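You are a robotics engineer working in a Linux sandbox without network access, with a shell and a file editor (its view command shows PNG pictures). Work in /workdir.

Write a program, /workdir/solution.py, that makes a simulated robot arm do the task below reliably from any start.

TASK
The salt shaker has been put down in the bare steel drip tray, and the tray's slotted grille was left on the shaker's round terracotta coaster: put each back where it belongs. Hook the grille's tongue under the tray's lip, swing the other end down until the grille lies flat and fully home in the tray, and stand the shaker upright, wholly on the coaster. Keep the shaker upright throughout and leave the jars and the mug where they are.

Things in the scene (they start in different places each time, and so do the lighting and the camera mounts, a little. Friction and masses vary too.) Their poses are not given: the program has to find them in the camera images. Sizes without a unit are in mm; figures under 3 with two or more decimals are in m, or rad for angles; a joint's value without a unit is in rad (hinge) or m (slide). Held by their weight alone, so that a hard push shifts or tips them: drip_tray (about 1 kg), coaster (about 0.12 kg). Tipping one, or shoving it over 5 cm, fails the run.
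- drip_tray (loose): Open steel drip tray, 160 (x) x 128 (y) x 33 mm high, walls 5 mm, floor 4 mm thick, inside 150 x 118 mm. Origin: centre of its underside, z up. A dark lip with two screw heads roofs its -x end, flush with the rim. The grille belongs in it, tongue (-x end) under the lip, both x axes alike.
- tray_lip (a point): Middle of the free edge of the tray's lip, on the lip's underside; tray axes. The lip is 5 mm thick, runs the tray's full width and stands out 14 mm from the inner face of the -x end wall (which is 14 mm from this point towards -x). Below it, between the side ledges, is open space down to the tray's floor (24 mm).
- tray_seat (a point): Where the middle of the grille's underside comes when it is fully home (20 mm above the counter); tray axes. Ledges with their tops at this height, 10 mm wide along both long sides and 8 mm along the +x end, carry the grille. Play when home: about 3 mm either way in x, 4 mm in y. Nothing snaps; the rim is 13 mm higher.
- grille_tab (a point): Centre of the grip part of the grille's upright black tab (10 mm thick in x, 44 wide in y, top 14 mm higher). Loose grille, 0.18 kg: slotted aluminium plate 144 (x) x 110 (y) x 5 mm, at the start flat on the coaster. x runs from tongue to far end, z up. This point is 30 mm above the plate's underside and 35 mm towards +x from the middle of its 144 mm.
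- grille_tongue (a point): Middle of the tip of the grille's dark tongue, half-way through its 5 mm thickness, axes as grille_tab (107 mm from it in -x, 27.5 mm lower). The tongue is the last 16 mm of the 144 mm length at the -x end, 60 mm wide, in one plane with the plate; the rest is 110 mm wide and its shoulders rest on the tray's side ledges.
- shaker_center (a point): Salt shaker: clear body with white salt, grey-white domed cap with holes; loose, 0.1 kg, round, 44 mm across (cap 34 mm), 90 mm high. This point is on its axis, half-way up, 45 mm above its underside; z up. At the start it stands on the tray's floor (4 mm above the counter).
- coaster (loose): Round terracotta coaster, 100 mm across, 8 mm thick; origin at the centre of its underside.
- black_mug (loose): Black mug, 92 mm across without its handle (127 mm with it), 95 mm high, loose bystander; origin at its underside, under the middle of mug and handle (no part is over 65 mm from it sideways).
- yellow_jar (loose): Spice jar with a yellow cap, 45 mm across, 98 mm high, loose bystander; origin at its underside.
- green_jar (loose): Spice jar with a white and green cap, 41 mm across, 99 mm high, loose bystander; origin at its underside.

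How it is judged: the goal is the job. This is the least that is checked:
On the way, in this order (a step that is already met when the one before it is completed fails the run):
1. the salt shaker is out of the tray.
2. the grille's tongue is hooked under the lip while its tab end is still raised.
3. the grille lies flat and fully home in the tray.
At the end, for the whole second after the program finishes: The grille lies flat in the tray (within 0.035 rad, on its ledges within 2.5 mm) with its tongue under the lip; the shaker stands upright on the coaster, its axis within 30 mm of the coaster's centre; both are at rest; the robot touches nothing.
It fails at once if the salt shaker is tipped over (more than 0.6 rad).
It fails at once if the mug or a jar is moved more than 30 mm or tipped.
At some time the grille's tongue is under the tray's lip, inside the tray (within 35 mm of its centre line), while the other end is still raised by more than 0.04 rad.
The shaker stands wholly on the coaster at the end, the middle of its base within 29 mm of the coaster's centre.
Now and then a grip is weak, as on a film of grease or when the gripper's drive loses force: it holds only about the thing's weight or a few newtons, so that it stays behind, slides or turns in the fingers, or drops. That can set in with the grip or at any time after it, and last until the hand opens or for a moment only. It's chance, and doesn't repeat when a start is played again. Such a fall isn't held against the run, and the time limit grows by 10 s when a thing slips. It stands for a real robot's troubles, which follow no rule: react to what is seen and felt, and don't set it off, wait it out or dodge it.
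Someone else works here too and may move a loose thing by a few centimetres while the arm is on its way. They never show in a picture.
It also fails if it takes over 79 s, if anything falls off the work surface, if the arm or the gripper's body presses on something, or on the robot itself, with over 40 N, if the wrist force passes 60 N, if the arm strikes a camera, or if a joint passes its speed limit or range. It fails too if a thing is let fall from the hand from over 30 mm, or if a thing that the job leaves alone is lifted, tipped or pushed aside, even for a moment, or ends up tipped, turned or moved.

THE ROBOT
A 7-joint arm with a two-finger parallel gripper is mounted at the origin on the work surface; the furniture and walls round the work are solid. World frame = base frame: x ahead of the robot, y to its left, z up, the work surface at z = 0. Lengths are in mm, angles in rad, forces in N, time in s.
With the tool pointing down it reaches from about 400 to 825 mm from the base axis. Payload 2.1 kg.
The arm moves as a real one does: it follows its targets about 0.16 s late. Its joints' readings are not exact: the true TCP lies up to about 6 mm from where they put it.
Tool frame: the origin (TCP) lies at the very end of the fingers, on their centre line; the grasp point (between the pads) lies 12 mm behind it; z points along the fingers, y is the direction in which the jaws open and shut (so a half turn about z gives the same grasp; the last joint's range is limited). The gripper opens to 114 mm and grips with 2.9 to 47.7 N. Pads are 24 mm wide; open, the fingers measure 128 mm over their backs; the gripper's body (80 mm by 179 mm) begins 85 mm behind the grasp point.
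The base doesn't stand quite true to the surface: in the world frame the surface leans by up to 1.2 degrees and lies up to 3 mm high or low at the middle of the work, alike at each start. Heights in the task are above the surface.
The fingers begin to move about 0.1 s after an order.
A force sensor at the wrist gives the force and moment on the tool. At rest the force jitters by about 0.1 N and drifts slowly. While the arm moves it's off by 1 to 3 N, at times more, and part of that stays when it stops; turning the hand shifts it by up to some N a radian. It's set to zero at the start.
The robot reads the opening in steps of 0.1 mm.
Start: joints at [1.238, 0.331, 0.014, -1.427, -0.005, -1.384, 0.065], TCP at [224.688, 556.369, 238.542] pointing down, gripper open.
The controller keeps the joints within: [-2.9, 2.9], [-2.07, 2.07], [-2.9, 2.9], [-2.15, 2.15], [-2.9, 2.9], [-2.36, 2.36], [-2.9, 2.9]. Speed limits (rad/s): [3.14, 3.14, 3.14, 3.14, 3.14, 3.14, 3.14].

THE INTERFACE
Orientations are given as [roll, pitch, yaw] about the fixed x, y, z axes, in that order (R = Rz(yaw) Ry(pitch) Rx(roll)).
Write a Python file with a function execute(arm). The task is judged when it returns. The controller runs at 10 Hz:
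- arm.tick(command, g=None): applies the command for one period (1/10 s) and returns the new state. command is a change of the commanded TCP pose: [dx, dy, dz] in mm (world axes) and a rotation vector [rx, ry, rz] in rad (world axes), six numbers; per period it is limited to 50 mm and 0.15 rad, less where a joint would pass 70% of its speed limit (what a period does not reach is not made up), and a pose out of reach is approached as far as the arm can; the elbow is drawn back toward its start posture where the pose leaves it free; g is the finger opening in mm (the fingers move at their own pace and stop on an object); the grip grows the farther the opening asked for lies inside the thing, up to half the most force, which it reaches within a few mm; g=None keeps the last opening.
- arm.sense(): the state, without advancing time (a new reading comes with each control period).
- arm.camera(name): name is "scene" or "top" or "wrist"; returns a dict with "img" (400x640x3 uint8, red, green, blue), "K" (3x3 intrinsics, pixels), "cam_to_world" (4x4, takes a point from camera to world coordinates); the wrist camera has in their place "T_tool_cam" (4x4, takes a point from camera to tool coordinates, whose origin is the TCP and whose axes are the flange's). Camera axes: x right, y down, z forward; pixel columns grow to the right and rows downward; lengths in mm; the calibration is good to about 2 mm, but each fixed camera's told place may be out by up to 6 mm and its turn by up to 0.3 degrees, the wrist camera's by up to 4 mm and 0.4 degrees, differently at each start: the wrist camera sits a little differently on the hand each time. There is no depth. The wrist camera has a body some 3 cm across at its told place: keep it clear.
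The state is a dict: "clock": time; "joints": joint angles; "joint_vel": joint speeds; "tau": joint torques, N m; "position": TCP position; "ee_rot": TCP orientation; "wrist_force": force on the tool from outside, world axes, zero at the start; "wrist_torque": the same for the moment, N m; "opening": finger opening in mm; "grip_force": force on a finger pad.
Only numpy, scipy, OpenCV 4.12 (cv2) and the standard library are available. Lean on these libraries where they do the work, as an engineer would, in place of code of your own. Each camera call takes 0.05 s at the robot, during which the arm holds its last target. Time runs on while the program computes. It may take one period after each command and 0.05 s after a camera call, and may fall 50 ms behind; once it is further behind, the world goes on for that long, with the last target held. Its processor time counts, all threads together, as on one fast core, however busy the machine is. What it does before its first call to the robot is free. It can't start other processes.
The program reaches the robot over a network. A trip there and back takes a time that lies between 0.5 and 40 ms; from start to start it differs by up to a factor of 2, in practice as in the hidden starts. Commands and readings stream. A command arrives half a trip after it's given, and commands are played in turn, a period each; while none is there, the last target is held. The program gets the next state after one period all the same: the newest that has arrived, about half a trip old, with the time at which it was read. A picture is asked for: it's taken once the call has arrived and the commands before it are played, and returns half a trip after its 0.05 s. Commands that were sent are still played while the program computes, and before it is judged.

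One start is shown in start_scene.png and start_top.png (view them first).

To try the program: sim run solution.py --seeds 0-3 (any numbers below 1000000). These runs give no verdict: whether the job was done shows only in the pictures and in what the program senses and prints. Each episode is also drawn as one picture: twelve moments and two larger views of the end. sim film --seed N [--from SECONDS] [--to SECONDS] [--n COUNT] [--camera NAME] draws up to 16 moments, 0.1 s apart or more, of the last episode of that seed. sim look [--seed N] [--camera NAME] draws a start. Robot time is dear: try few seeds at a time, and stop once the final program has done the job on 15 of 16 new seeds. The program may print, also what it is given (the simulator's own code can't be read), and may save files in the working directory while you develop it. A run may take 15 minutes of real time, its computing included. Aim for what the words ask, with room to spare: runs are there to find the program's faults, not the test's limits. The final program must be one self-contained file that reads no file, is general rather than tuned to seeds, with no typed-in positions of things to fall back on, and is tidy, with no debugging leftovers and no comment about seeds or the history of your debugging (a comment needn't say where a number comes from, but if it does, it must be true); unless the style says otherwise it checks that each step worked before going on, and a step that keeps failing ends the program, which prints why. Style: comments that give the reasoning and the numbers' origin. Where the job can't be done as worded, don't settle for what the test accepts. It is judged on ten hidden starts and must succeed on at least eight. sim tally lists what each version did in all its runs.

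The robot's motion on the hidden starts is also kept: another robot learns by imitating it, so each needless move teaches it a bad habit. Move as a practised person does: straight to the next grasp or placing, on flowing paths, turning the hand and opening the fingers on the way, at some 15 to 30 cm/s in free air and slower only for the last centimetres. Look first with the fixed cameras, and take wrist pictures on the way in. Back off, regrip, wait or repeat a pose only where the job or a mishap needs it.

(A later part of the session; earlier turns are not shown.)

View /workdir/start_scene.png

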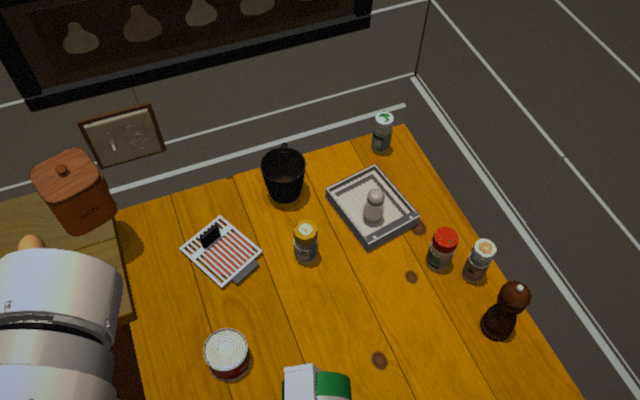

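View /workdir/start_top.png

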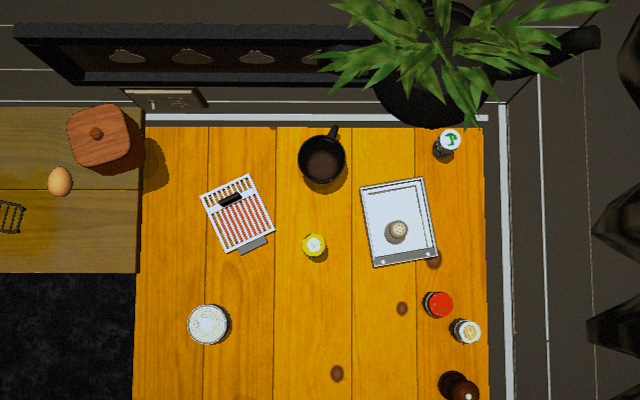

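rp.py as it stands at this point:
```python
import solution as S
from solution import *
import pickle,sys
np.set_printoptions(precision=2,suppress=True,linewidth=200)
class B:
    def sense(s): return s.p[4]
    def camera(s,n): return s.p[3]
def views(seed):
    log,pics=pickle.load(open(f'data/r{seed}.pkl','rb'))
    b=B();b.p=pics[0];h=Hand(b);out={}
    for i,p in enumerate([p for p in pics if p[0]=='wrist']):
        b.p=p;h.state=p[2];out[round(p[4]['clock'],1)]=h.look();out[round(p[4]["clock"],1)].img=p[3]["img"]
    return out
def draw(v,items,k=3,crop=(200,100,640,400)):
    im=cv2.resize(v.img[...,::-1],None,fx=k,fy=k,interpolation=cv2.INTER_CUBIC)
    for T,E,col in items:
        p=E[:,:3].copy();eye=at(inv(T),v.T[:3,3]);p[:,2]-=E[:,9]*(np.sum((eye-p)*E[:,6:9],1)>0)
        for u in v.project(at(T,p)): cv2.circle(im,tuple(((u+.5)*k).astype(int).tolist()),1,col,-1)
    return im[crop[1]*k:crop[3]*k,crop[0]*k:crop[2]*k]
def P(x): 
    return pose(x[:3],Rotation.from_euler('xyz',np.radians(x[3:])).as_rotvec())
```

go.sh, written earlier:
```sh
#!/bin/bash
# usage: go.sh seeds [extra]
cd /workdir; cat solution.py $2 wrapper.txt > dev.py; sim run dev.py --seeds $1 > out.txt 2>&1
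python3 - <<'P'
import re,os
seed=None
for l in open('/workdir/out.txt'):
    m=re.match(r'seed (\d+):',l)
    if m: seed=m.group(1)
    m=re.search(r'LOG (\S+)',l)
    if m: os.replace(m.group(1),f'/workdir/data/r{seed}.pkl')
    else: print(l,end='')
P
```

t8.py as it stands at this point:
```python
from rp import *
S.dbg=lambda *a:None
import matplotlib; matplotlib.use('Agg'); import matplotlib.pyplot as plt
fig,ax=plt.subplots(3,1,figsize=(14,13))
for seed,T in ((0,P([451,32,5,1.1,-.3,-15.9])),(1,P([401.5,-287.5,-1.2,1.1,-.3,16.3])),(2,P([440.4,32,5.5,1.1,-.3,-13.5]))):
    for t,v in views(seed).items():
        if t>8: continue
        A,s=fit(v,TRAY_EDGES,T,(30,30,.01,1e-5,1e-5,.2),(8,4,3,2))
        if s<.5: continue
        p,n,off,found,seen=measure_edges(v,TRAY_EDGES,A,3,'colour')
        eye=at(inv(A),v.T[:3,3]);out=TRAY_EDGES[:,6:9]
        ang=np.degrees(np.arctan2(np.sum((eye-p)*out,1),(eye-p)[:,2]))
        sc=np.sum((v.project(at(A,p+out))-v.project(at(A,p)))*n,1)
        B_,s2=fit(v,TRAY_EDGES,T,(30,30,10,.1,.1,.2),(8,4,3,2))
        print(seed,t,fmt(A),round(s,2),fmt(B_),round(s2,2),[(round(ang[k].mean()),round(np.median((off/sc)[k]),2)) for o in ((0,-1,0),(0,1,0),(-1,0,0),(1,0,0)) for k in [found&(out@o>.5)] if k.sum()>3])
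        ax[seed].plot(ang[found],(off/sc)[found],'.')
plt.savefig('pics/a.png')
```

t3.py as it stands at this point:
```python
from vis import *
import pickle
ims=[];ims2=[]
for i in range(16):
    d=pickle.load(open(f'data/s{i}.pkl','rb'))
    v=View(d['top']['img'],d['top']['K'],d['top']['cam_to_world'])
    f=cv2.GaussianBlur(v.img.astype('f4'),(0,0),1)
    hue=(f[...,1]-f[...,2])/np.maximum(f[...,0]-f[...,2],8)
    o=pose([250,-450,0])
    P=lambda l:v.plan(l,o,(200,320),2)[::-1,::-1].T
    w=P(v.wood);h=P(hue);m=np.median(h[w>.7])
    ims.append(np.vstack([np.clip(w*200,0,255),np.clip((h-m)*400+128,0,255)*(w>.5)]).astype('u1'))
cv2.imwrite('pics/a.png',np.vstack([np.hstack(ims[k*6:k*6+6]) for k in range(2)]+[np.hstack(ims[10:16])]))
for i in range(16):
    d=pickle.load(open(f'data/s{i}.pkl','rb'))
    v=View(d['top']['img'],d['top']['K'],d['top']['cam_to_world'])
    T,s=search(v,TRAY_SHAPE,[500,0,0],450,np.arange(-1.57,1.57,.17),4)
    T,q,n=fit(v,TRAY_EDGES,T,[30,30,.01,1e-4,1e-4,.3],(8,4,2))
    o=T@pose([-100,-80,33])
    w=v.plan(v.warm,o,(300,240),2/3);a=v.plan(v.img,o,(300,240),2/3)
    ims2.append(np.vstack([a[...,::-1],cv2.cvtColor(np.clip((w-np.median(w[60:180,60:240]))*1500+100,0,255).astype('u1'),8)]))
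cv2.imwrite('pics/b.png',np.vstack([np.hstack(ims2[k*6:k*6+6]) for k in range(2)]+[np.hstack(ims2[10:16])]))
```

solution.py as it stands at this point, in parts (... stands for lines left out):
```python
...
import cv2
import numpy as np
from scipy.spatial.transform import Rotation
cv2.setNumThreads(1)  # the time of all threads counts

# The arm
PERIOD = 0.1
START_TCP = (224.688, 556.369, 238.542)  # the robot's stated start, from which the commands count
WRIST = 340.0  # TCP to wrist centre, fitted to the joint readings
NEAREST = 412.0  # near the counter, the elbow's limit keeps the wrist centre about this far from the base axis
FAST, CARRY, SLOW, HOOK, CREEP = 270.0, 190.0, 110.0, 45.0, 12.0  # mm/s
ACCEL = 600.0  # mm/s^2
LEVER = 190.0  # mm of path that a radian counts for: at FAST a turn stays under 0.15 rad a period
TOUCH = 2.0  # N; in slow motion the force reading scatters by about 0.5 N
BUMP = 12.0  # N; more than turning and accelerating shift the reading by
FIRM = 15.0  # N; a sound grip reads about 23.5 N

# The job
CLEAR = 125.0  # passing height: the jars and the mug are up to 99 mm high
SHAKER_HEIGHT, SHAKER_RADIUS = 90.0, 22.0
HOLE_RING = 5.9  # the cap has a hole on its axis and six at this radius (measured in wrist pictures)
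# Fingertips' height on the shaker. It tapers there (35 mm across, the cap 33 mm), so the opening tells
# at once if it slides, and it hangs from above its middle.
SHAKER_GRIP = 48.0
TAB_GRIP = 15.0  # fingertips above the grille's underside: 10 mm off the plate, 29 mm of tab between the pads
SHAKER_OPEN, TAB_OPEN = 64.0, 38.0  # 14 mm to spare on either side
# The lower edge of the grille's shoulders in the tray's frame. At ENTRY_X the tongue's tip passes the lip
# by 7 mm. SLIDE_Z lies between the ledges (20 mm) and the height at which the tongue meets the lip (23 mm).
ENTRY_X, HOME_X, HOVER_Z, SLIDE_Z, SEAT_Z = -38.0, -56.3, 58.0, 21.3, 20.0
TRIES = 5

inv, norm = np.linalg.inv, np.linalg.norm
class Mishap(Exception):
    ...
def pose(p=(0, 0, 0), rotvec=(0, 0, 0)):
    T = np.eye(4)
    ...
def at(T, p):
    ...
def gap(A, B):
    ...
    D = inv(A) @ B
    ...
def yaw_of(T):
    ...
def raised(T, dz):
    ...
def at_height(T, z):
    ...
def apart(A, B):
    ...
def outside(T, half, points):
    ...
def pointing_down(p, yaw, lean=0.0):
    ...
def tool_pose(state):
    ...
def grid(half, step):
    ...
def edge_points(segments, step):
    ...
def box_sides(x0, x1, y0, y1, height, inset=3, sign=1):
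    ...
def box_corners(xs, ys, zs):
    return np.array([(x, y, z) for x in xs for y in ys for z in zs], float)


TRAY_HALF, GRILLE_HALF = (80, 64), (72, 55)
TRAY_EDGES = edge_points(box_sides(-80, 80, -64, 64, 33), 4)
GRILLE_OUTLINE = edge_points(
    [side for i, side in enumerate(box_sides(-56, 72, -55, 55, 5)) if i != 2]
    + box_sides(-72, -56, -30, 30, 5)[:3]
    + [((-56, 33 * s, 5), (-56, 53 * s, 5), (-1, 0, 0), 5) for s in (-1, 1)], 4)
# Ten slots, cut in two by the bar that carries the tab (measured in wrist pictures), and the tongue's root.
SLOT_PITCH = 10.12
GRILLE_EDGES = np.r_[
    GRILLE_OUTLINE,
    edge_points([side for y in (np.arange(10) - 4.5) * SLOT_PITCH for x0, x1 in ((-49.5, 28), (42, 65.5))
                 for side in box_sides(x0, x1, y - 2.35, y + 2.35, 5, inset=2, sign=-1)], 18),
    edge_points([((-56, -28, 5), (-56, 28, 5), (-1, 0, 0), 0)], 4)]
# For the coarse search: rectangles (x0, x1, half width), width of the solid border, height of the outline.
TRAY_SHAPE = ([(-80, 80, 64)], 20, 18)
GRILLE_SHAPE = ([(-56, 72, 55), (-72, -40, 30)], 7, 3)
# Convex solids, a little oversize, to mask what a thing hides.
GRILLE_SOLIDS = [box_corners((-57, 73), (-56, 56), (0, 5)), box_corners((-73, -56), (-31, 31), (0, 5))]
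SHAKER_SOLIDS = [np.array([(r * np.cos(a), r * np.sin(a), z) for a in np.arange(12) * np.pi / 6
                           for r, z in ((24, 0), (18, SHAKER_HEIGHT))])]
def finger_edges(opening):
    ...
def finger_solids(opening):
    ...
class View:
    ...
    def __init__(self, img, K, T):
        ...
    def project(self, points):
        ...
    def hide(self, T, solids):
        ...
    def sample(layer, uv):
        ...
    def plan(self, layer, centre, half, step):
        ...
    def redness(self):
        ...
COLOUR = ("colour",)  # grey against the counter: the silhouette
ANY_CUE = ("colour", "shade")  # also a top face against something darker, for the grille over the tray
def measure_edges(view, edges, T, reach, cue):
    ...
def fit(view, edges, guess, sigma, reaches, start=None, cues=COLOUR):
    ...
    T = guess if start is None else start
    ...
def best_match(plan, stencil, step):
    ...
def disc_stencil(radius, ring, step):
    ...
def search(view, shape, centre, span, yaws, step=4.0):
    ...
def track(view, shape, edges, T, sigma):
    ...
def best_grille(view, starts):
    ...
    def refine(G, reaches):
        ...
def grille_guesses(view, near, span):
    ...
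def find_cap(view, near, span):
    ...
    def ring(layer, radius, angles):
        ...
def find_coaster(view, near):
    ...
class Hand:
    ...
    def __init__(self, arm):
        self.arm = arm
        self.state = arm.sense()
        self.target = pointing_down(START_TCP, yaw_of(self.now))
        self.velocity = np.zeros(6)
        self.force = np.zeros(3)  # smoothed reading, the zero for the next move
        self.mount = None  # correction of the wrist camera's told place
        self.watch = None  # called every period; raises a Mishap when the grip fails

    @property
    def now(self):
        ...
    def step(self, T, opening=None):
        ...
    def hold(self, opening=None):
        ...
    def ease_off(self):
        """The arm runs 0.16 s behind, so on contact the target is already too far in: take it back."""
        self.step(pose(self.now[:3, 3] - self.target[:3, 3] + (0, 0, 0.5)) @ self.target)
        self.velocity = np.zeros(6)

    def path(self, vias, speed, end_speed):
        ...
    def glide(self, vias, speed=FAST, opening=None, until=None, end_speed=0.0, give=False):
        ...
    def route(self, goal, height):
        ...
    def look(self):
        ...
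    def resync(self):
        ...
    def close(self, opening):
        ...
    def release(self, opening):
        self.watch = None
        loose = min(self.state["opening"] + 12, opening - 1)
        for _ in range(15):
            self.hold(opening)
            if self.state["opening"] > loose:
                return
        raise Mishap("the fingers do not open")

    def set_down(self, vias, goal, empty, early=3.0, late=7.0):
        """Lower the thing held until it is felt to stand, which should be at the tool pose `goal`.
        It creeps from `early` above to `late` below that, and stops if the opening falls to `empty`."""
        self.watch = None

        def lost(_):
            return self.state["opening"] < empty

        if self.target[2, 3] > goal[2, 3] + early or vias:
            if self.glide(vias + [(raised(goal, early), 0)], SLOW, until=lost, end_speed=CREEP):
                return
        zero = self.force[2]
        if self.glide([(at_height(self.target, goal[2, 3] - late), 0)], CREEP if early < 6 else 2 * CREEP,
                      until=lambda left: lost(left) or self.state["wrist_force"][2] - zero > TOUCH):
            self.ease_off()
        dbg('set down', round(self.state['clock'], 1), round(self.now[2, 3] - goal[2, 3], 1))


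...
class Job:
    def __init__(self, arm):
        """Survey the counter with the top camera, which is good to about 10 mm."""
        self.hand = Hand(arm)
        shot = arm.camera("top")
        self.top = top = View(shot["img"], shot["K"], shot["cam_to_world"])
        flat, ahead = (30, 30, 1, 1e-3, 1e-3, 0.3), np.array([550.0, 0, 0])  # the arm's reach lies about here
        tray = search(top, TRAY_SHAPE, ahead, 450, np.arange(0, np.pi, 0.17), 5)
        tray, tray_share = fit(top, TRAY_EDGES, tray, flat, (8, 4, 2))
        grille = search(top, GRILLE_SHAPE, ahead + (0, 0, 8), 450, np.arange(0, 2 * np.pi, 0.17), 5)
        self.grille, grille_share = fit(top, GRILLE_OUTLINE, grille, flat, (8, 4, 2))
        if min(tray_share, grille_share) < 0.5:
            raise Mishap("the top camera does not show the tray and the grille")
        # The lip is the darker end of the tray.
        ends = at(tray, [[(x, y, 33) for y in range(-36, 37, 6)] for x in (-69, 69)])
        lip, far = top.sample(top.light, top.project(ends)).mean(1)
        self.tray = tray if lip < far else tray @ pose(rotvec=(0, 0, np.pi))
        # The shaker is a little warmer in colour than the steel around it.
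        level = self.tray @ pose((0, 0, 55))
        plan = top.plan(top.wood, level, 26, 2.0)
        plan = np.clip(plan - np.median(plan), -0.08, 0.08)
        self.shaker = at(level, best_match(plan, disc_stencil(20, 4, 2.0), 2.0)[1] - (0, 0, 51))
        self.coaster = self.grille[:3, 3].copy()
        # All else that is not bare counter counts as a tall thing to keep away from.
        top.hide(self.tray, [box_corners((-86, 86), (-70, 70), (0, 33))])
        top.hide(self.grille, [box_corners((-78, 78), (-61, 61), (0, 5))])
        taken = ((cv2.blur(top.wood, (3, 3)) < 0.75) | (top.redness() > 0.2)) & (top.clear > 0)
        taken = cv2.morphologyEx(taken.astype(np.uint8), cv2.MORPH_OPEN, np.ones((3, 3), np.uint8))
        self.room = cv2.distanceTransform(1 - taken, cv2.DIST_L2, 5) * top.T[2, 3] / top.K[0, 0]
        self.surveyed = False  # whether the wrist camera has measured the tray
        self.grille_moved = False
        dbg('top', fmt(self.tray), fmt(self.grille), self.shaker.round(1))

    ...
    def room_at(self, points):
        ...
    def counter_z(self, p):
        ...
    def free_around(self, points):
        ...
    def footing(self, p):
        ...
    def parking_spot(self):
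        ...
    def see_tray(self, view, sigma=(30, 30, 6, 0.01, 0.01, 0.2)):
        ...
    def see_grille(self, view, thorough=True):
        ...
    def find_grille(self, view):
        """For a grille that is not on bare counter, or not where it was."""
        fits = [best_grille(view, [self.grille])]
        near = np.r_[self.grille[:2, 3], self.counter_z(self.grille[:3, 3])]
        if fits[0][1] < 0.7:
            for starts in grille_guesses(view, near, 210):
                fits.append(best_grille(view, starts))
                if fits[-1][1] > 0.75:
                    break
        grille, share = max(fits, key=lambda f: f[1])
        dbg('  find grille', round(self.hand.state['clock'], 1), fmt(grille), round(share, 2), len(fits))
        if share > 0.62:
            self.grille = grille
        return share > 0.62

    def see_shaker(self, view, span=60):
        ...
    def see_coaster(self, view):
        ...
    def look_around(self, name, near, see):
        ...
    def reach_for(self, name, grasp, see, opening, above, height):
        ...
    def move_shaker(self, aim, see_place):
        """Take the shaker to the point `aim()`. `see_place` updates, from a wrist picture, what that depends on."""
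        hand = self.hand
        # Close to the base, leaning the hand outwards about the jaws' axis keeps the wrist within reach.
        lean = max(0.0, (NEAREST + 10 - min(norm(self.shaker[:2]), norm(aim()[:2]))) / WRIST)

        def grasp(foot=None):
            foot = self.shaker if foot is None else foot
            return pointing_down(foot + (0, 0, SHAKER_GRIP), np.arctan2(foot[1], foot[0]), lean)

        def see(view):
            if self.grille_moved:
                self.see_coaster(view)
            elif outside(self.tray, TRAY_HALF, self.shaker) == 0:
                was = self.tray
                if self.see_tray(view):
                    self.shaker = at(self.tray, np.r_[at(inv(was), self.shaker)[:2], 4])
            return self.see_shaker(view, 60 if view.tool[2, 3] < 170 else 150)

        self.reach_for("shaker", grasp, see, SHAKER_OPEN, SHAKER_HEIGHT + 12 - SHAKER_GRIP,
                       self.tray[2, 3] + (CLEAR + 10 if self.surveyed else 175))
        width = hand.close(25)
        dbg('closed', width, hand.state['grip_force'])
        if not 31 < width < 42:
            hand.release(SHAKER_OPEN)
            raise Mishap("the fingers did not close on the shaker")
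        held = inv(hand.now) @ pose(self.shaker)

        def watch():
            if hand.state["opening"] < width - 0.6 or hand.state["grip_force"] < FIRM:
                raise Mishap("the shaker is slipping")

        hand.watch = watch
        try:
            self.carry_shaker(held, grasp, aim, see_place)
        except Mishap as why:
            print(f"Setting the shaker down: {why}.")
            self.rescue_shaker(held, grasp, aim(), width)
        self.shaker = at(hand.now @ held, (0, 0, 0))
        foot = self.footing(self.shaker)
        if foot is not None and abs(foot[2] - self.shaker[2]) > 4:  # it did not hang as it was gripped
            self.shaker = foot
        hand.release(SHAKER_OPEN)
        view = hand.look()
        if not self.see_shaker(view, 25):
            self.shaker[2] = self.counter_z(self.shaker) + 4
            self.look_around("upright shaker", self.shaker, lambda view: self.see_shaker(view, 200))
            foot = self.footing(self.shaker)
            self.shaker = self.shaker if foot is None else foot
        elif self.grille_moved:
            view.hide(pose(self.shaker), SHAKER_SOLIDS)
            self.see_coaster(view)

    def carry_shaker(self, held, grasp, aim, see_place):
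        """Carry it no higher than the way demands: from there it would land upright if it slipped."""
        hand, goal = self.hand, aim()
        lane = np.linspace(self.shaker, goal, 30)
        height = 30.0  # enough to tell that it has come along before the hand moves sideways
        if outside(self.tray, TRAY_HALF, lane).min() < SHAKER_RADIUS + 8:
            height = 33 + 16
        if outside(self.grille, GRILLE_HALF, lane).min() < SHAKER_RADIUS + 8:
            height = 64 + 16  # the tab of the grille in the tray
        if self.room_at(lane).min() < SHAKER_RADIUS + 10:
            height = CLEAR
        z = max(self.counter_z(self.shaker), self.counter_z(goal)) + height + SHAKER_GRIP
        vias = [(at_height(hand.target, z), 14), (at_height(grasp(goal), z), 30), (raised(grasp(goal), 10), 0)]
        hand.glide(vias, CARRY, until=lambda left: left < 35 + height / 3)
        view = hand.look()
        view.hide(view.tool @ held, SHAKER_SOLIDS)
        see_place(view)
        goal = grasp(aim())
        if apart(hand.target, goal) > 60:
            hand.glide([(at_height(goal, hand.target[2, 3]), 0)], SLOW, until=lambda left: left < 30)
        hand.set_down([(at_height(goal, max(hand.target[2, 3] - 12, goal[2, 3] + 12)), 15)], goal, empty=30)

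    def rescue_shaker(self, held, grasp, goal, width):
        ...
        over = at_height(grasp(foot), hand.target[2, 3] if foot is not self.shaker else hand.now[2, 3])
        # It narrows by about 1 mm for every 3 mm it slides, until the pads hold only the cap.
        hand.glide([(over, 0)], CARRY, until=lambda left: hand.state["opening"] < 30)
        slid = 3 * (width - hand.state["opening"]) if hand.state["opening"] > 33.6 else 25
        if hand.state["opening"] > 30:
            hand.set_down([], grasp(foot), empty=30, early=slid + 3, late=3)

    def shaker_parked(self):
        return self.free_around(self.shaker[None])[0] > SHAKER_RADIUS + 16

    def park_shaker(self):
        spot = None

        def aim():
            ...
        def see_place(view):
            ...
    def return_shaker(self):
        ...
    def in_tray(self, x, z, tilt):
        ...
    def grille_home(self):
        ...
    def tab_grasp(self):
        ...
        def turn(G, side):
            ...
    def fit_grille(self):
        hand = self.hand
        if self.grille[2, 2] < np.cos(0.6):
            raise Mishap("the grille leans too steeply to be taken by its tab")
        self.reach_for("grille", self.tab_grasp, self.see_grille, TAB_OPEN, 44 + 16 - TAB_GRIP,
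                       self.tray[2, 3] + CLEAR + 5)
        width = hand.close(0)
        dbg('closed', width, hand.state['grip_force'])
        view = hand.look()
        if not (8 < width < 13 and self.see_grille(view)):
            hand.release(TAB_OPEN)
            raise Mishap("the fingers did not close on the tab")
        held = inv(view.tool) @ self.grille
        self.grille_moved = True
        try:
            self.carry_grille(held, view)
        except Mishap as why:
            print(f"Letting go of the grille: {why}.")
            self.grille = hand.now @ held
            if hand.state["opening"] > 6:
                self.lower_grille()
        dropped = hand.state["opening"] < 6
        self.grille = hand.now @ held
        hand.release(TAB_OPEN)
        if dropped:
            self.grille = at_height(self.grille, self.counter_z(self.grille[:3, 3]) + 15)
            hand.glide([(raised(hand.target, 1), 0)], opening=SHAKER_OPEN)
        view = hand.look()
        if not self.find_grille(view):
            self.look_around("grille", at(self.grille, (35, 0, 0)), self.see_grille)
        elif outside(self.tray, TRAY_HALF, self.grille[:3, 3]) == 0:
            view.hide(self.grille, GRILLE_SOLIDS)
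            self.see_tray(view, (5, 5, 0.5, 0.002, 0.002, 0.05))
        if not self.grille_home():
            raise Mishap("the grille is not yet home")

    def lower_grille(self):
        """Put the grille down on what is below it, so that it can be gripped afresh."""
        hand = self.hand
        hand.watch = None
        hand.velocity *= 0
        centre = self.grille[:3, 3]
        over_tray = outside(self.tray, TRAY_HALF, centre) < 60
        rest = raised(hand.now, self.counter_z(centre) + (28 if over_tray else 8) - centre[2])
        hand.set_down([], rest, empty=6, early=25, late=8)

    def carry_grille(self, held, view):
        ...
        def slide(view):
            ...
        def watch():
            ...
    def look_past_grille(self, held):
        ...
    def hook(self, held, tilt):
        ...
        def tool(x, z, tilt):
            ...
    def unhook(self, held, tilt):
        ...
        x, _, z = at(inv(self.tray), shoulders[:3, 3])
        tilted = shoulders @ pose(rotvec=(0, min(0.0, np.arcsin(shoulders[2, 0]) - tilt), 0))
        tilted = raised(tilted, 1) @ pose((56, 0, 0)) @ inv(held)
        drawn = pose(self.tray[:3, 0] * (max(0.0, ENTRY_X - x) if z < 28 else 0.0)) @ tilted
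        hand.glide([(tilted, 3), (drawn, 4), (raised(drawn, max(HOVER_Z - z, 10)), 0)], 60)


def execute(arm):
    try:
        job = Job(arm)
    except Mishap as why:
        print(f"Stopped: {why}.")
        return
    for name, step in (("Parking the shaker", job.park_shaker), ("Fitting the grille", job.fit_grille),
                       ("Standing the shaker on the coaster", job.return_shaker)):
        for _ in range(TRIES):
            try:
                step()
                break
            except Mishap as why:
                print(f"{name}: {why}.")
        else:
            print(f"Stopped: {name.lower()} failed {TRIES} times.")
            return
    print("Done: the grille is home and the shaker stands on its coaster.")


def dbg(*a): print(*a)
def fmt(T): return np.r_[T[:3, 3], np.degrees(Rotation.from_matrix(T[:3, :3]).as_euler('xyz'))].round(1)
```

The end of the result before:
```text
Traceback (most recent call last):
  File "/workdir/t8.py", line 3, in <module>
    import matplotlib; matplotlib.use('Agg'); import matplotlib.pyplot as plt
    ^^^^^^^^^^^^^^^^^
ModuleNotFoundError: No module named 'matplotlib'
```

```bash
cd /workdir; sed -i '/matplotlib/d;/plt\./d;/ax\[seed\]/d' t8.py; python3 t8.py 2>&1 | sed 's/np.float64//g'; cat > t9.py <<'E'
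from rp import *
V=views(1);ims=[]
for t in (5.5,18.3):
    v=V[t];A,s=fit(v,TRAY_EDGES,P([401.5,-287.5,-1.2,1.1,-.3,16.3]),(30,30,.01,1e-5,1e-5,.2),(8,4,3,2))
    ims.append(draw(v,[(A,TRAY_EDGES,(0,0,255))],4,(180,60,600,380)))
cv2.imwrite('pics/a.png',ims[0]);cv2.imwrite('pics/b.png',ims[1])
E
python3 t9.py
```

View /workdir/pics/b.png

```text
0 2.5 [450.7  29.6   5.    1.1  -0.3 -15.9] 1.0 [450.4  29.5   4.6   1.2   0.9 -16.1] 1.0 [(-32, (-0.39)), (12, (-0.12)), (-17, (0.11)), (-11, (0.03))]
0 3.3 [451.1  33.1   5.    1.1  -0.3 -15.9] 0.91 [450.9  32.5   5.1  -0.    0.  -15.8] 1.0 [(-25, (0.63)), (-1, (0.14)), (-25, (-0.04)), (-7, (-0.02))]
0 4.2 [451.6  33.1   5.    1.1  -0.3 -15.9] 0.91 [451.5  32.8   5.2   0.6   0.1 -15.8] 0.97 [(-33, (0.58)), (-1, (0.06)), (-33, (0.16)), (-10, (0.04))]
0 6.2 [450.2  32.4   5.    1.1  -0.3 -16.2] 0.99 [450.4  32.3   5.5   0.9   0.2 -16.2] 1.0 [(3, (0.23)), (-30, (0.27)), (-38, (0.01)), (6, (0.0))]
0 7.7 [450.1  33.6   5.    1.1  -0.3 -15.9] 0.87 [449.8  33.2   6.3   0.4   1.4 -15.7] 0.97 [(13, (0.02)), (-44, (1.52)), (11, (-0.04))]
1 3.9 [ 399.5 -287.    -1.2    1.1   -0.3   16.3] 0.8 [ 400.  -287.2   -0.5   -0.4   -3.5   16.9] 0.91 [(-17, (0.33)), (-5, (1.12)), (-30, (-1.19)), (5, (-0.38))]
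1 4.7 [ 401.1 -287.2   -1.2    1.1   -0.3   16.2] 0.78 [ 401.5 -286.4    0.1    2.4   -1.4   16.1] 1.0 [(-3, (0.1)), (-22, (1.25)), (-29, (-0.42)), (-2, (-0.09))]
1 5.5 [ 401.9 -287.9   -1.2    1.1   -0.3   16.3] 0.72 [ 402.  -287.2    0.3    2.2   -1.    16.2] 0.92 [(-4, (0.01)), (-29, (1.73)), (-37, (0.0)), (-3, (0.01))]
1 7.7 [ 400.9 -287.6   -1.2    1.1   -0.3   16.5] 0.88 [ 400.7 -288.    -2.6    1.1   -0.8   16.6] 1.0 [(13, (0.0)), (-45, (-1.49)), (17, (-0.03))]
2 2.5 [439.8  28.    5.4   1.1  -0.3 -13.6] 1.0 [439.5  28.1   5.5   0.9   0.6 -13.8] 1.01 [(-30, (-0.08)), (10, (-0.01)), (-21, (0.28)), (-6, (0.16))]
2 3.3 [440.7  32.6   5.5   1.1  -0.3 -13.4] 0.95 [440.7  32.3   6.4   0.3  -0.2 -13.3] 0.99 [(-22, (0.46)), (-4, (0.33)), (-30, (0.31)), (-1, (0.13))]
2 4.2 [441.1  33.1   5.5   1.1  -0.3 -13.5] 0.86 [440.8  32.6   5.8  -0.3   0.3 -13.3] 0.95 [(-30, (0.66)), (-4, (0.07)), (-38, (0.77)), (-2, (0.06))]
2 6.3 [439.7  31.6   5.5   1.1  -0.3 -14.1] 1.0 [439.6  32.2   4.5   1.5  -0.1 -14. ] 1.0 [(10, (-0.1)), (-36, (-0.05)), (-40, (-0.23)), (10, (-0.14))]
2 7.8 [439.4  34.    5.5   1.1  -0.3 -13.6] 1.0 [439.3  34.3   5.7   1.5   0.4 -13.6] 1.0 [(22, (-0.0)), (14, (-0.01))]
mount [-1.1 -2.1 -1.5  0.   0.1  0. ] 0.7796610169491526
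```

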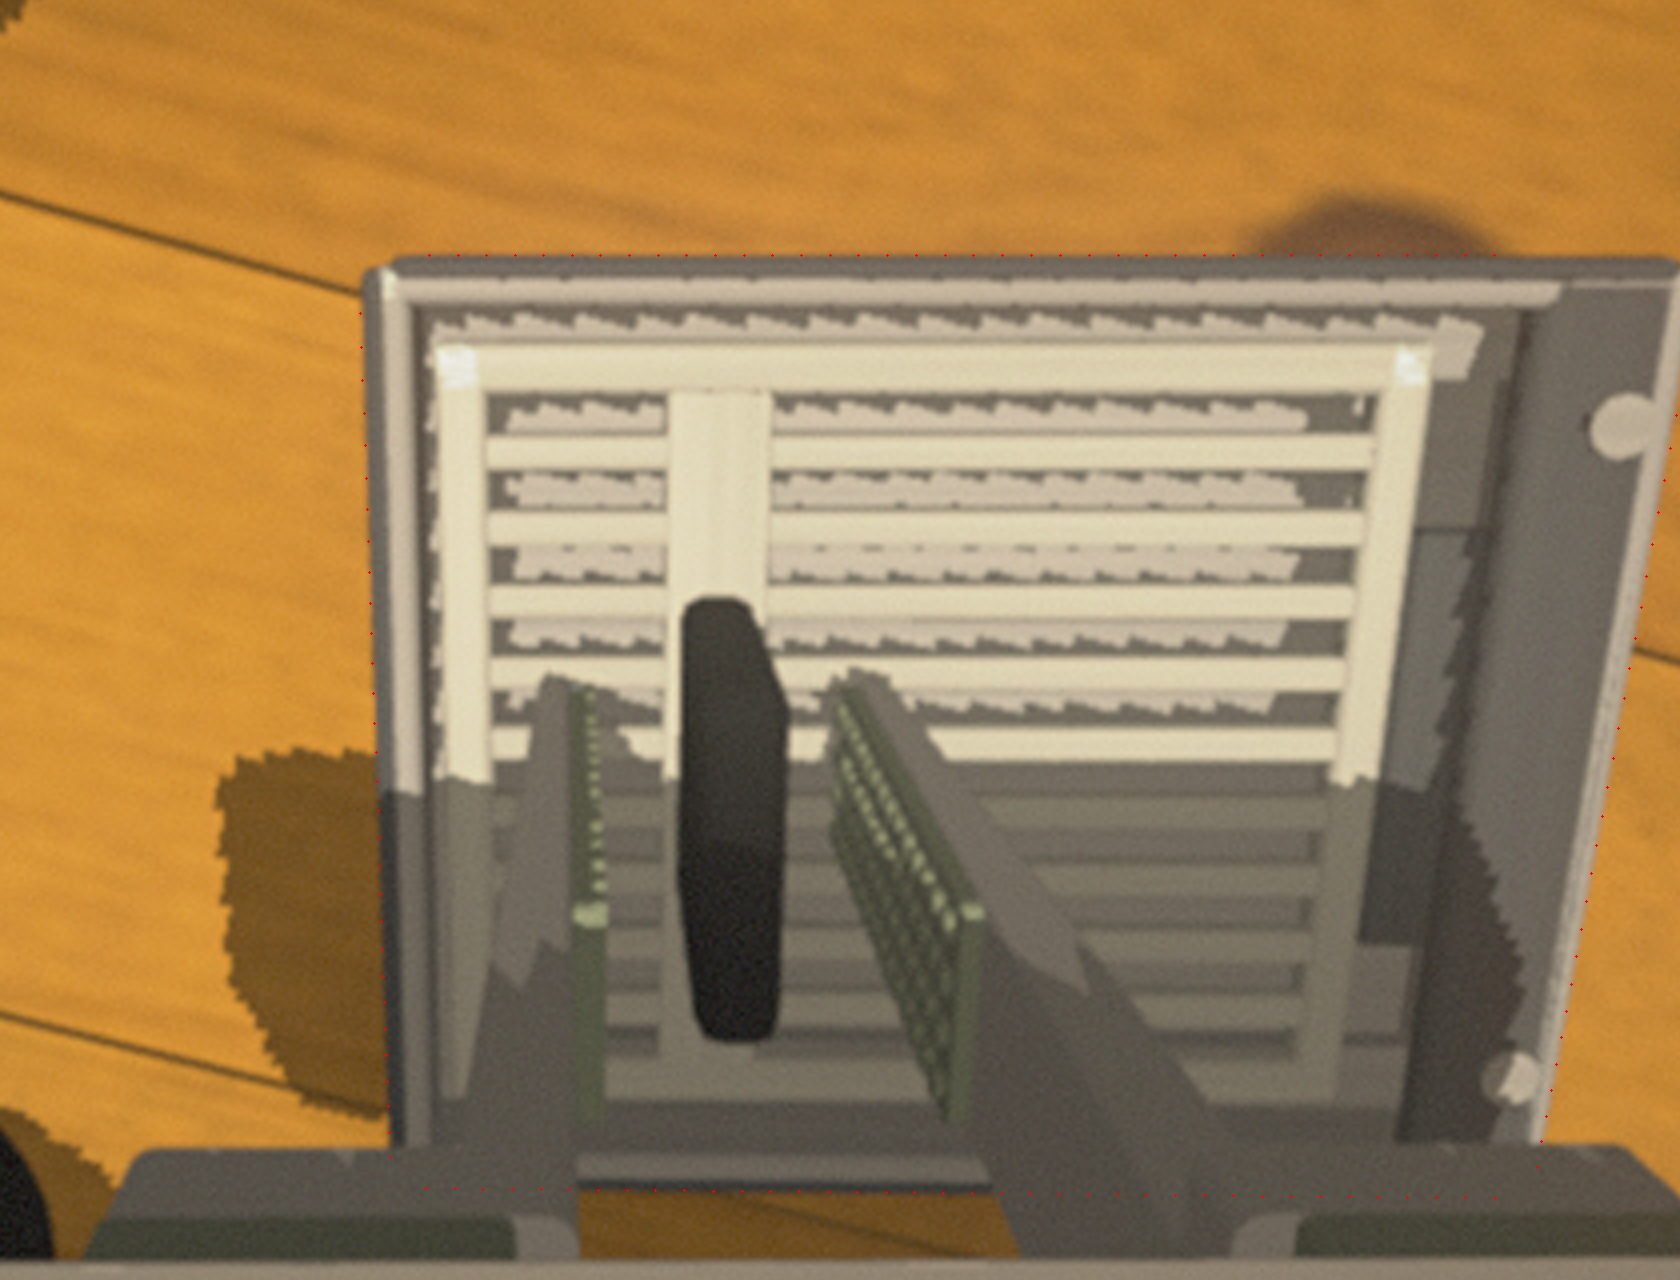

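```bash
cd /workdir; python3 - <<'E'
s=open('solution.py').read()
def rep(a,b,n=1):
    global s
    assert s.count(a)>=1,a
    s=s.replace(a,b)
def between(a,b,new):
    global s
    i=s.index(a);j=s.index(b,i);s=s[:i]+new+s[j:]
between("# Fingertips' height on the shaker.","TAB_GRIP =",'''# Fingertips' height on the shaker: 11 mm above the tray's rim, and deep enough that a shaker which slides
# onto the counter is still between the pads. It tapers there, so the opening tells how far it has slid.
SHAKER_GRIP = 40.0
TAPER, CAP_WIDTH = 0.3, 33.6  # mm of opening for each mm of height, down to the cap (measured with the fingers)
''')
rep("270.0, 190.0, 110.0","270.0, 175.0, 110.0")
rep("SHAKER_OPEN, TAB_OPEN = 64.0, 38.0","SHAKER_OPEN, TAB_OPEN = 66.0, 38.0")
rep("+ (0, 0, 0.5)) @ self.target)","+ (0, 0, 1.2)) @ self.target)")
rep('''# For the coarse search''','''# The pictures show the grille a little smaller than it is; this brings its seen and felt heights together.
GRILLE_OUTLINE[:, :2] *= 0.994
GRILLE_EDGES[:, :2] *= 0.994
# For the coarse search''')
between("        width = hand.close(25)","        self.shaker = at(hand.now @ held, (0, 0, 0))",'''        width = hand.close(28)
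        dbg('closed', width, hand.state['grip_force'])
        if not CAP_WIDTH < width < 44:
            hand.release(SHAKER_OPEN)
            raise Mishap("the fingers did not close on the shaker")
        gripped = inv(hand.now) @ pose(self.shaker)

        def slid():
            return (width - hand.state["opening"]) / TAPER if hand.state["opening"] > CAP_WIDTH else 30.0

        def watch():
            if slid() > 4 or hand.state["grip_force"] < FIRM:
                raise Mishap("it is slipping")

        hand.watch = watch
        try:
            self.carry_shaker(gripped, grasp, aim, see_place, slid)
        except Mishap as why:
            print(f"Setting the shaker down: {why}.")
            self.rescue_shaker(gripped, grasp, aim(), slid)
        held = gripped @ pose((0, 0, -min(slid(), 15)))
''')
rep("if foot is not None and abs(foot[2] - self.shaker[2]) > 4:  # it did not hang as it was gripped","if foot is not None and (slid() > 4 or abs(foot[2] - self.shaker[2]) > 4):  # the felt height is unsure")
between("    def carry_shaker(","    def shaker_parked",'''    def carry_shaker(self, held, grasp, aim, see_place, slid):
        """Carry it no higher than the way demands, as one does with a thing that must not fall over."""
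        hand, goal = self.hand, aim()
        lane = np.linspace(self.shaker, goal, 60)
        need = np.full(len(lane), 8 + 10.0)  # heights of what it passes over, with 10 mm to spare
        need[outside(self.tray, TRAY_HALF, lane) < SHAKER_RADIUS + 6] = 33 + 10
        need[outside(self.grille, GRILLE_HALF, lane) < SHAKER_RADIUS + 6] = 64 + 10  # its tab, when in the tray
        need[self.room_at(lane) < SHAKER_RADIUS + 6] = CLEAR
        lane[:, 2] = [self.counter_z(p) for p in lane] + need
        # Look at the place from 55 mm away, where the shaker does not hide it, but past anything high.
        high = np.flatnonzero(need > need.min())
        look = max([np.argmax(norm((lane - goal)[:, :2], axis=1) < 55)] + list(high[-1:]))
        top = lane[:look + 1, 2].max() + SHAKER_GRIP
        vias = [(at_height(hand.target, top), 14)] + [(at_height(grasp(lane[i]), top), 20) for i in high[-1:]]
        if not high.size or look > high[-1] + 3:
            vias.append((grasp(lane[look]), 0))
        hand.glide(vias, CARRY, end_speed=SLOW)
        view = hand.look()
        view.hide(view.tool @ held, SHAKER_SOLIDS)
        see_place(view)
        goal = raised(grasp(aim()), slid())
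        hand.set_down([(raised(goal, 12), 15)], goal, empty=30)

    def rescue_shaker(self, held, grasp, goal, slid):
        """Stand a slipping shaker on the nearest flat place along its way."""
        hand = self.hand
        hand.watch = None
        hand.velocity *= 0
        here = at(hand.now @ held, (0, 0, 0))
        if apart(hand.now, grasp()) > 5:  # under way: the arm will stop between where it is and its target
            here = (here + at(hand.target @ held, (0, 0, 0))) / 2
        feet = [self.footing(p) for p in np.linspace(self.shaker, goal, 60)] + [self.shaker]
        foot = min((p for p in feet if p is not None), key=lambda p: norm((p - here)[:2]))
        over = at_height(grasp(foot), max(hand.now[2, 3], grasp(foot)[2, 3] + min(slid(), 10)))
        if not hand.glide([(over, 0)], CARRY, until=lambda left: hand.state["opening"] < 30):
            hand.set_down([], grasp(foot), empty=30, early=slid() + 3, late=3, watched=False)

''')
rep('''    def set_down(self, vias, goal, empty, early=3.0, late=7.0):''','''    def set_down(self, vias, goal, empty, early=3.0, late=6.0):''')
rep(", watched=False","")
rep('''        self.watch = None

        def lost(_):''','''        def lost(_):''')
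rep('''        zero = self.force[2]
''','''        self.watch, zero = None, self.force[2]
''')
between("        held = inv(view.tool) @ self.grille\n","        if not self.find_grille(view):\n            self.look_around",'''        # Its pose in the fingers, and the same as the less exact fit gives it that also works over the tray.
        self.held = inv(view.tool) @ self.grille
        self.held_look = inv(view.tool) @ best_grille(view, [self.grille])[0]
        self.grille_moved, taken_at = True, hand.now
        try:
            self.carry_grille()
        except Mishap as why:
            print(f"Letting go of the grille: {why}.")
            self.lower_grille(taken_at)
        self.grille = hand.now @ self.held
        if hand.state["opening"] < 6:  # it has fallen
            self.grille = at_height(self.grille, self.counter_z(self.grille[:3, 3]) + 15)
        hand.release(TAB_OPEN)
        view = hand.look()
''')
between("    def lower_grille(","def execute(",'''    def follow_slide(self, view):
        """Note how the grille has moved in the fingers since the last picture; returns that, or None."""
        was = view.tool @ self.held_look
        G, share = fit(view, GRILLE_EDGES, was, (5, 5, 5, 0.05, 0.05, 0.05), (4, 2), cues=ANY_CUE)
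        if share < 0.7:
            G, share = best_grille(view, [was @ pose((0, 0, -z)) for z in (0, 7, 14, 21)])
        moved = gap(was, G)
        dbg('  slide', moved, round(share, 2))
        if share < 0.58:
            return None
        if norm(moved[:3]) > 1.5 or norm(moved[3:]) > 0.02:  # less is the fit's own scatter
            self.held, self.held_look = self.held @ inv(was) @ G, inv(view.tool) @ G
        return moved

    def lower_grille(self, taken_at):
        """Put the grille down on what is below it, so that it can be gripped afresh. A weak grip hardly
        feels it land, so the hand goes no lower than it would with the grille gripped as at first."""
        hand = self.hand
        hand.watch = None
        hand.velocity *= 0
        if hand.state["opening"] < 6:
            return
        slid = 25.0 if self.follow_slide(hand.look()) is None else max(0.0, self.held[2, 3] - TAB_GRIP)
        if apart(hand.target, taken_at) < 15:
            hand.set_down([(at_height(taken_at, hand.now[2, 3]), 5)], taken_at, empty=6, early=slid + 3, late=1)
            return
        centre = at(hand.now @ self.held, (0, 0, 0))
        rest = at_height(hand.target, self.counter_z(centre) + 28 + TAB_GRIP)
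        hand.set_down([], rest, empty=6, early=slid + 25, late=2 if outside(self.tray, TRAY_HALF, centre) < 60 else 28)

    def carry_grille(self):
        """From the grip to the seat."""
        hand = self.hand

        def watch():
            if hand.state["opening"] < 6:
                raise Mishap("it has slipped out")
            if lifting and hand.state["grip_force"] < FIRM:
                raise Mishap("the grip is weak")

        def hover():
            return self.in_tray(ENTRY_X, HOVER_Z, tilt) @ inv(self.held)

        # The far end must clear the rim, which takes 0.12 rad. Tilting draws the wrist towards the base,
        # so a near tray allows little more than that.
        tilt = np.clip((norm(at(self.tray, (35, 0, 0))[:2]) - NEAREST) / WRIST, 0.14, 0.2)
        on_tray = outside(self.tray, TRAY_HALF, self.grille[:3, 3]) == 0
        lifting, hand.watch = not on_tray, watch
        if on_tray:
            self.unhook(tilt)
        else:
            # Lift, and make sure of the grip before passing over the shaker and the jars. Once past
            # that point the tray is the nearest place to put it, whatever the grip does.
            hand.glide([(raised(hand.target, 45), 0)], CARRY, end_speed=SLOW)
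            moved = self.follow_slide(hand.look())
            if moved is None or norm(moved[:3]) > 4:
                raise Mishap("it slides in the fingers")
            lifting = False
            height = max(self.tray[2, 3], self.coaster[2] - 8) + CLEAR + TAB_GRIP + 5
            hand.glide(hand.route(hover(), height), end_speed=HOOK)
        for _ in range(4):
            if norm((hand.target - hover())[:3, 3]) > 1:
                hand.glide([(at_height(hover(), max(hover()[2, 3], hand.target[2, 3])), 15), (hover(), 0)], SLOW)
                hand.hold()
            # Grille and tray are measured in one picture, so the camera's and the arm's errors cancel.
            view = hand.look()
            if self.follow_slide(view) is None or self.held[2, 3] > TAB_GRIP + 18:
                raise Mishap("it has slid too far in the fingers")
            view.hide(view.tool @ self.held, GRILLE_SOLIDS)
            if not self.see_tray(view, TRAY_SETTLED):
                self.look_past_grille()
            elif norm((hand.target - hover())[:3, 3]) < 8 and self.hook(tilt):
                return
        raise Mishap("it does not go into the tray")

    def look_past_grille(self):
        """The grille hides too much of a tray that has been moved: rise and step aside to see it."""
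        hand = self.hand
        aside = raised(hand.target, CLEAR - HOVER_Z + 10) @ pose((-80, 0, 0))
        hand.glide(hand.route(aside, aside[2, 3]), CARRY)
        hand.hold()
        view = hand.look()
        view.hide(view.tool @ self.held, GRILLE_SOLIDS)
        self.see_tray(view, TRAY_SETTLED)

    def hook(self, tilt):
        """Down in front of the lip, forward until the tongue is under it, then swing down about the shoulders."""
        hand = self.hand

        def tool(x, z, tilt):
            return self.in_tray(x, z, tilt) @ inv(self.held)

        try:
            hand.glide([(tool(ENTRY_X, 44, tilt), 6), (tool(ENTRY_X, 32, tilt), 0)], 70, end_speed=HOOK)
            hand.glide([(tool(ENTRY_X, SLIDE_Z + 0.5, tilt), 4), (tool(HOME_X, SLIDE_Z, tilt), 3),
                        (tool(HOME_X, SLIDE_Z, 0), 0)], HOOK, end_speed=CREEP, give=True)
        except Mishap as why:
            if hand.state["opening"] < 6:
                raise
            print(f"Taking the grille out again: {why}.")
            self.unhook(tilt)
            return False
        hand.set_down([], tool(HOME_X, SEAT_Z, 0), empty=6, early=5.5, late=4)
        return True

    def unhook(self, tilt):
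        """Lift the grille off the tray without catching the lip: tab end up, draw it back, then rise."""
        hand = self.hand
        shoulders = hand.target @ self.held @ pose((-56, 0, 0))
        x, _, z = at(inv(self.tray), shoulders[:3, 3])
        tilted = shoulders @ pose(rotvec=(0, min(0.0, np.arcsin(shoulders[2, 0]) - tilt), 0))
        tilted = raised(tilted, 1) @ pose((56, 0, 0)) @ inv(self.held)
        drawn = pose(self.tray[:3, 0] * (max(0.0, ENTRY_X - x) if z < 28 else 0.0)) @ tilted
        hand.glide([(tilted, 3), (drawn, 4), (raised(drawn, max(HOVER_Z - z, 10)), 0)], 60)


''')
rep("TRIES = 5\n","TRAY_SETTLED = (30, 30, 1.0, 0.004, 0.004, 0.2)  # spreads for a tray whose height and lean are already known\nTRIES = 5\n")
rep("        self.grille_moved = False\n","        self.grille_moved = False\n        self.held = self.held_look = None\n")
rep("        if fits[0][1] < 0.7:\n            for starts","        if fits[0][1] < 0.63:\n            for starts")
open('solution.py','w').write(s)
E
./go.sh 3-6
```

```text
seed 3: ran (26.92 s, 0.1 s of it while the program computed)
  peaks (forces smoothed over 0.04 s; joint_speed as a share of its limit): {'wrist_N': 31.61, 'joint_speed': 0.48}
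  printed:
    top [ 390.5 -298.7    1.     0.    -0.     2.9] [431.7  20.8   8.7   0.   -0.   -4. ] [ 392.4 -296.6    5. ]
    mount [ 0.6  0.8 -2.5  0.   0.  -0. ] 0.7542372881355932
      tray 4.0 [ 389.9 -286.2    0.1   -0.2   -0.4    3.7] 0.99
      cap 4.0 [ 391.27 -286.08   94.1 ] 0.22
      tray 4.8 [ 391.2 -286.8    1.7    0.4   -0.7    3.5] 1.0
      cap 4.8 [ 392.55 -287.23   95.75] 0.22
      tray 5.7 [ 391.4 -287.2    0.6    0.7   -0.7    3.5] 0.9
      cap 5.7 [ 393.22 -288.15   94.59] 0.23
      arrival [-1.2  -0.59 -2.46  0.   -0.    0.  ]
    closed 37.290000000000006 23.423500347338972
      tray 7.4 [ 389.3 -288.1   -2.4    0.6   -0.6    3.9] 0.92
      grille 7.4 [427.3  45.6  -6.9  -1.4   0.5  -3.2] 0.82
    set down 8.4 10.5
      cap 8.8 [ 461.36 -162.28   82.59] 0.22
      grille 11.1 [429.1  27.9  14.2   0.8  -0.1  -3.3] 1.0
      grille 11.9 [429.1  27.6  14.    1.4  -0.4  -3.5] 0.98
      arrival [-0.68  1.28 -1.07 -0.01  0.   -0.  ]
    closed 9.9 23.846085369586945
      grille 12.5 [429.3  28.   13.4   1.3  -0.1  -3.5] 0.97
      slide [ 0.07 -0.01 -0.01  0.   -0.01 -0.  ] 0.98
      slide [ 0.06  0.42 -0.74  0.    0.01  0.  ] 0.74
      tray 15.2 [ 390.6 -287.6   -2.     0.7   -0.6    4. ] 0.89
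    set down 17.6 1.1
      find grille 18.0 [ 390.3 -286.3   16.5    1.8    0.9    4.3] 0.76 1
      tray 18.0 [ 391.4 -288.1   -1.2    0.7   -0.6    3.6] 0.89
    home [-0.8   2.09 -2.27  0.02  0.03  0.01]
      coaster [435.25  30.15  13.57] 0.61
      cap 19.9 [ 461.86 -161.78   82.59] 0.22
      coaster [439.25  26.15  13.57] 0.3
      cap 20.8 [ 460.86 -162.28   82.59] 0.22
      arrival [ 0.7  -0.82 -1.22 -0.   -0.   -0.  ]
    closed 40.370000000000005 23.62908804626784
      coaster [435.25  30.15  13.57] 0.7
    set down 24.3 -4.8
      cap 24.7 [440.35  28.28 103.57] 0.22
      coaster [435.25  32.15  13.57] 0.49
    off centre 6.391828922911977
    Done: the grille is home and the shaker stands on its coaster.
seed 4: ran (26.92 s, 0.11 s of it while the program computed)
  peaks (forces smoothed over 0.04 s; joint_speed as a share of its limit): {'wrist_N': 15.22, 'joint_speed': 0.51}
  printed:
    top [ 403.6 -281.1    0.7    0.    -0.    14.5] [461.9  43.1   8.6   0.   -0.   -2.7] [ 392.4 -286.     4.7]
    mount [ 1.1  0.7  1.9  0.1  0.1 -0. ] 0.7796610169491526
      tray 3.9 [ 409.  -278.9   -0.    -0.3   -0.2   15.5] 0.99
      cap 3.9 [ 403.94 -286.51   93.92] 0.22
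      tray 4.7 [ 410.4 -277.2    1.4    0.7   -1.2   15.6] 0.98
      cap 4.7 [ 405.34 -286.41   95.15] 0.22
      tray 5.6 [ 411.  -277.5   -0.3    1.5   -1.3   15.7] 0.95
      cap 5.6 [ 405.9  -286.73   93.34] 0.22
      arrival [-0.7  -0.09 -2.91  0.   -0.    0.  ]
    closed 37.290000000000006 23.487094265462787
      tray 7.7 [ 409.7 -277.8   -2.8    1.4   -0.8   15.8] 1.0
      grille 7.7 [461.8  46.8   7.7  -5.4   0.1  -1.5] 0.96
    set down 8.7 4.7
      cap 9.1 [460.34 -90.29  89.2 ] 0.21
      grille 11.3 [463.2  44.1  14.7  -2.2  -1.2  -1.5] 0.94
      grille 12.0 [463.6  44.3  14.1   1.4  -0.3  -1.6] 0.98
      arrival [-1.16  1.49 -0.91  0.    0.02 -0.  ]
    closed 9.9 23.82048189640045
      grille 12.6 [463.4  44.4  13.6   1.3   0.   -1.5] 0.97
      slide [ 0.21  0.1  -0.4   0.   -0.01  0.  ] 1.0
      slide [ 0.31  0.48 -0.64  0.    0.   -0.  ] 0.79
      tray 15.4 [ 410.5 -278.3   -2.2    1.4   -0.8   15.7] 0.99
    set down 17.8 1.1
      find grille 18.2 [ 409.7 -278.3   17.5    2.    -0.4   16.1] 0.7 1
      tray 18.2 [ 411.1 -278.2   -0.8    1.4   -0.8   15.7] 0.99
    home [-1.18  0.66 -1.7   0.01  0.01  0.01]
      coaster [459.37  40.56  13.91] 0.92
      cap 20.2 [460.84 -89.79  89.2 ] 0.22
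      coaster [461.37  40.56  13.91] 0.74
      cap 21.1 [460.84 -90.29  89.2 ] 0.21
      arrival [-0.14 -0.44 -1.12 -0.   -0.   -0.  ]
    closed 38.830000000000005 23.742566560638974
      coaster [459.37  42.56  13.91] 0.77
    set down 24.3 -4.4
      cap 24.7 [461.66  43.   103.91] 0.21
      coaster [461.37  42.56  13.91] 0.52
    off centre 0.5287871976915752
    Done: the grille is home and the shaker stands on its coaster.
seed 5: ran (26.68 s, 0.1 s of it while the program computed)
  peaks (forces smoothed over 0.04 s; joint_speed as a share of its limit): {'wrist_N': 13.66, 'joint_speed': 0.44}
  printed:
    top [ 386.6 -294.7    0.5    0.     0.    -7.5] [467.4  46.6   8.5   0.   -0.   -4. ] [ 407.3 -275.3    4.5]
    mount [ 3.   1.4 -0.  -0.   0.1  0. ] 0.7542372881355932
      tray 3.9 [ 387.2 -289.7   -2.5    0.2    0.2   -6.7] 0.98
      cap 3.9 [ 408.12 -288.01   91.56] 0.21
      tray 4.7 [ 387.7 -289.1    0.1   -0.1   -0.5   -7. ] 0.9
      cap 4.7 [ 409.6  -288.96   94.33] 0.21
      tray 5.6 [ 387.8 -289.6   -0.3   -0.1   -0.1   -6.7] 0.97
      cap 5.6 [ 410.2  -289.89   93.75] 0.21
      arrival [-1.13 -0.52 -1.75  0.   -0.    0.  ]
    closed 37.839999999999996 23.401138368062675
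      tray 7.2 [ 387.1 -290.1   -2.4    0.    -0.    -6.6] 0.93
      grille 7.2 [464.6  55.    9.   -0.   -0.   -3.3] 0.91
    set down 8.4 3.2
      cap 8.8 [ 439.27 -156.36   92.41] 0.2
      grille 11.1 [464.   49.3  14.    0.9  -0.2  -3.2] 1.01
      grille 11.8 [464.3  50.   13.2   1.    0.2  -3.2] 0.99
      arrival [ 0.5   0.63 -2.33  0.01 -0.    0.  ]
    closed 9.9 23.827736377716064
      grille 12.3 [464.2  49.9  13.3   1.1  -0.   -3.2] 0.97
      slide [ 0.18  0.02 -0.14  0.   -0.01 -0.  ] 1.0
      slide [ 0.31  0.58 -0.64  0.    0.   -0.  ] 0.8
      tray 15.2 [ 388.5 -289.9   -2.4    0.2   -0.    -6.5] 1.0
    set down 17.6 -0.2
      find grille 18.0 [ 388.5 -288.    16.2    1.5    0.4   -6.6] 0.7 1
      tray 18.0 [ 388.8 -290.4   -2.1    0.2   -0.    -6.8] 0.89
    home [-0.57  2.51 -1.67  0.02  0.01  0.  ]
      coaster [456.11  45.94  12.88] 0.38
      cap 20.1 [ 438.27 -156.86   92.41] 0.21
      coaster [458.11  43.94  12.88] 0.23
      cap 21.0 [ 439.27 -156.86   92.41] 0.2
      arrival [-1.01  0.31 -1.23 -0.   -0.    0.  ]
    closed 37.73 23.616015437728493
      coaster [458.11  49.94  12.88] 0.57
    set down 24.1 1.4
      cap 24.4 [459.92  48.58 104.54] 0.21
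      coaster [458.11  47.94  12.88] 0.45
    off centre 2.259605679685552
    Done: the grille is home and the shaker stands on its coaster.
seed 6: ran (25.98 s, 0.05 s of it while the program computed)
  peaks (forces smoothed over 0.04 s; joint_speed as a share of its limit): {'wrist_N': 9.22, 'joint_speed': 0.47}
  printed:
    top [452.5  29.4   1.   -0.    0.   -4. ] [ 429.1 -294.4    8.6   -0.    -0.   -28. ] [471.2  38.1   5. ]
    mount [ 0.   1.8 -3.5  0.1  0.1 -0. ] 0.7692307692307693
      tray 2.6 [447.6  33.3   6.4   0.4   0.5  -3.5] 1.0
      cap 2.6 [463.67  41.15 100.29] 0.2
      tray 3.4 [447.8  34.2   7.1   0.1  -0.1  -3.4] 0.96
      cap 3.4 [464.84  41.14 101.12] 0.21
      tray 4.3 [448.1  34.6   6.9   0.1   0.4  -3.5] 0.77
      cap 4.3 [465.67  41.49 100.83] 0.21
      arrival [-0.92  0.34 -1.51 -0.   -0.    0.  ]
    closed 36.96 23.72959573892217
      tray 6.0 [447.8  34.    8.5   0.1   0.   -3.8] 0.98
      grille 6.0 [ 428.9 -286.9    8.1    0.     0.1  -26.5] 0.8
    set down 7.5 -1.5
      cap 7.8 [ 442.59 -108.54   93.54] 0.22
      grille 10.4 [ 428.5 -286.9    9.1    1.1    0.1  -27.4] 1.0
      grille 11.2 [ 428.7 -287.1    7.1    1.3    0.4  -27.4] 0.98
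      arrival [-0.3   0.53 -2.93  0.    0.    0.  ]
    closed 9.9 23.81397932767868
      grille 11.8 [ 428.5 -286.9    7.2    1.3    0.2  -27.2] 0.97
      slide [ 0.06  0.04  0.05 -0.   -0.   -0.  ] 0.99
      slide [ 0.21  0.48 -0.23  0.01  0.01 -0.  ] 0.8
      tray 14.6 [449.9  31.7   9.1   0.3   0.1  -3.4] 0.96
    set down 17.0 -2.3
      find grille 17.4 [450.6  33.2  25.3   2.2  -0.4  -3.7] 0.72 1
      tray 17.4 [449.   33.5   7.1   0.3  -0.   -3.8] 0.86
    home [ 1.63 -0.14 -1.81  0.03 -0.01  0.  ]
      coaster [ 434.43 -276.89    6.92] 0.91
      cap 19.6 [ 441.09 -108.54   93.54] 0.24
      coaster [ 436.43 -276.89    6.92] 0.48
      cap 20.5 [ 442.59 -108.54   93.54] 0.22
      arrival [-1.53  0.46 -1.24 -0.   -0.    0.  ]
    closed 37.07 23.597825012748217
      coaster [ 434.43 -276.89    6.92] 0.79
    set down 23.4 1.0
      cap 23.8 [ 438.72 -278.06   97.87] 0.23
      coaster [ 434.43 -278.89    6.92] 0.48
    off centre 4.368898416246279
    Done: the grille is home and the shaker stands on its coaster.
seed 3 drawn, picture: /workdir/pics/film_27_3.png
seed 4 drawn, picture: /workdir/pics/film_27_4.png
seed 5 drawn, picture: /workdir/pics/film_27_5.png
seed 6 drawn, picture: /workdir/pics/film_27_6.png
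4 run
```

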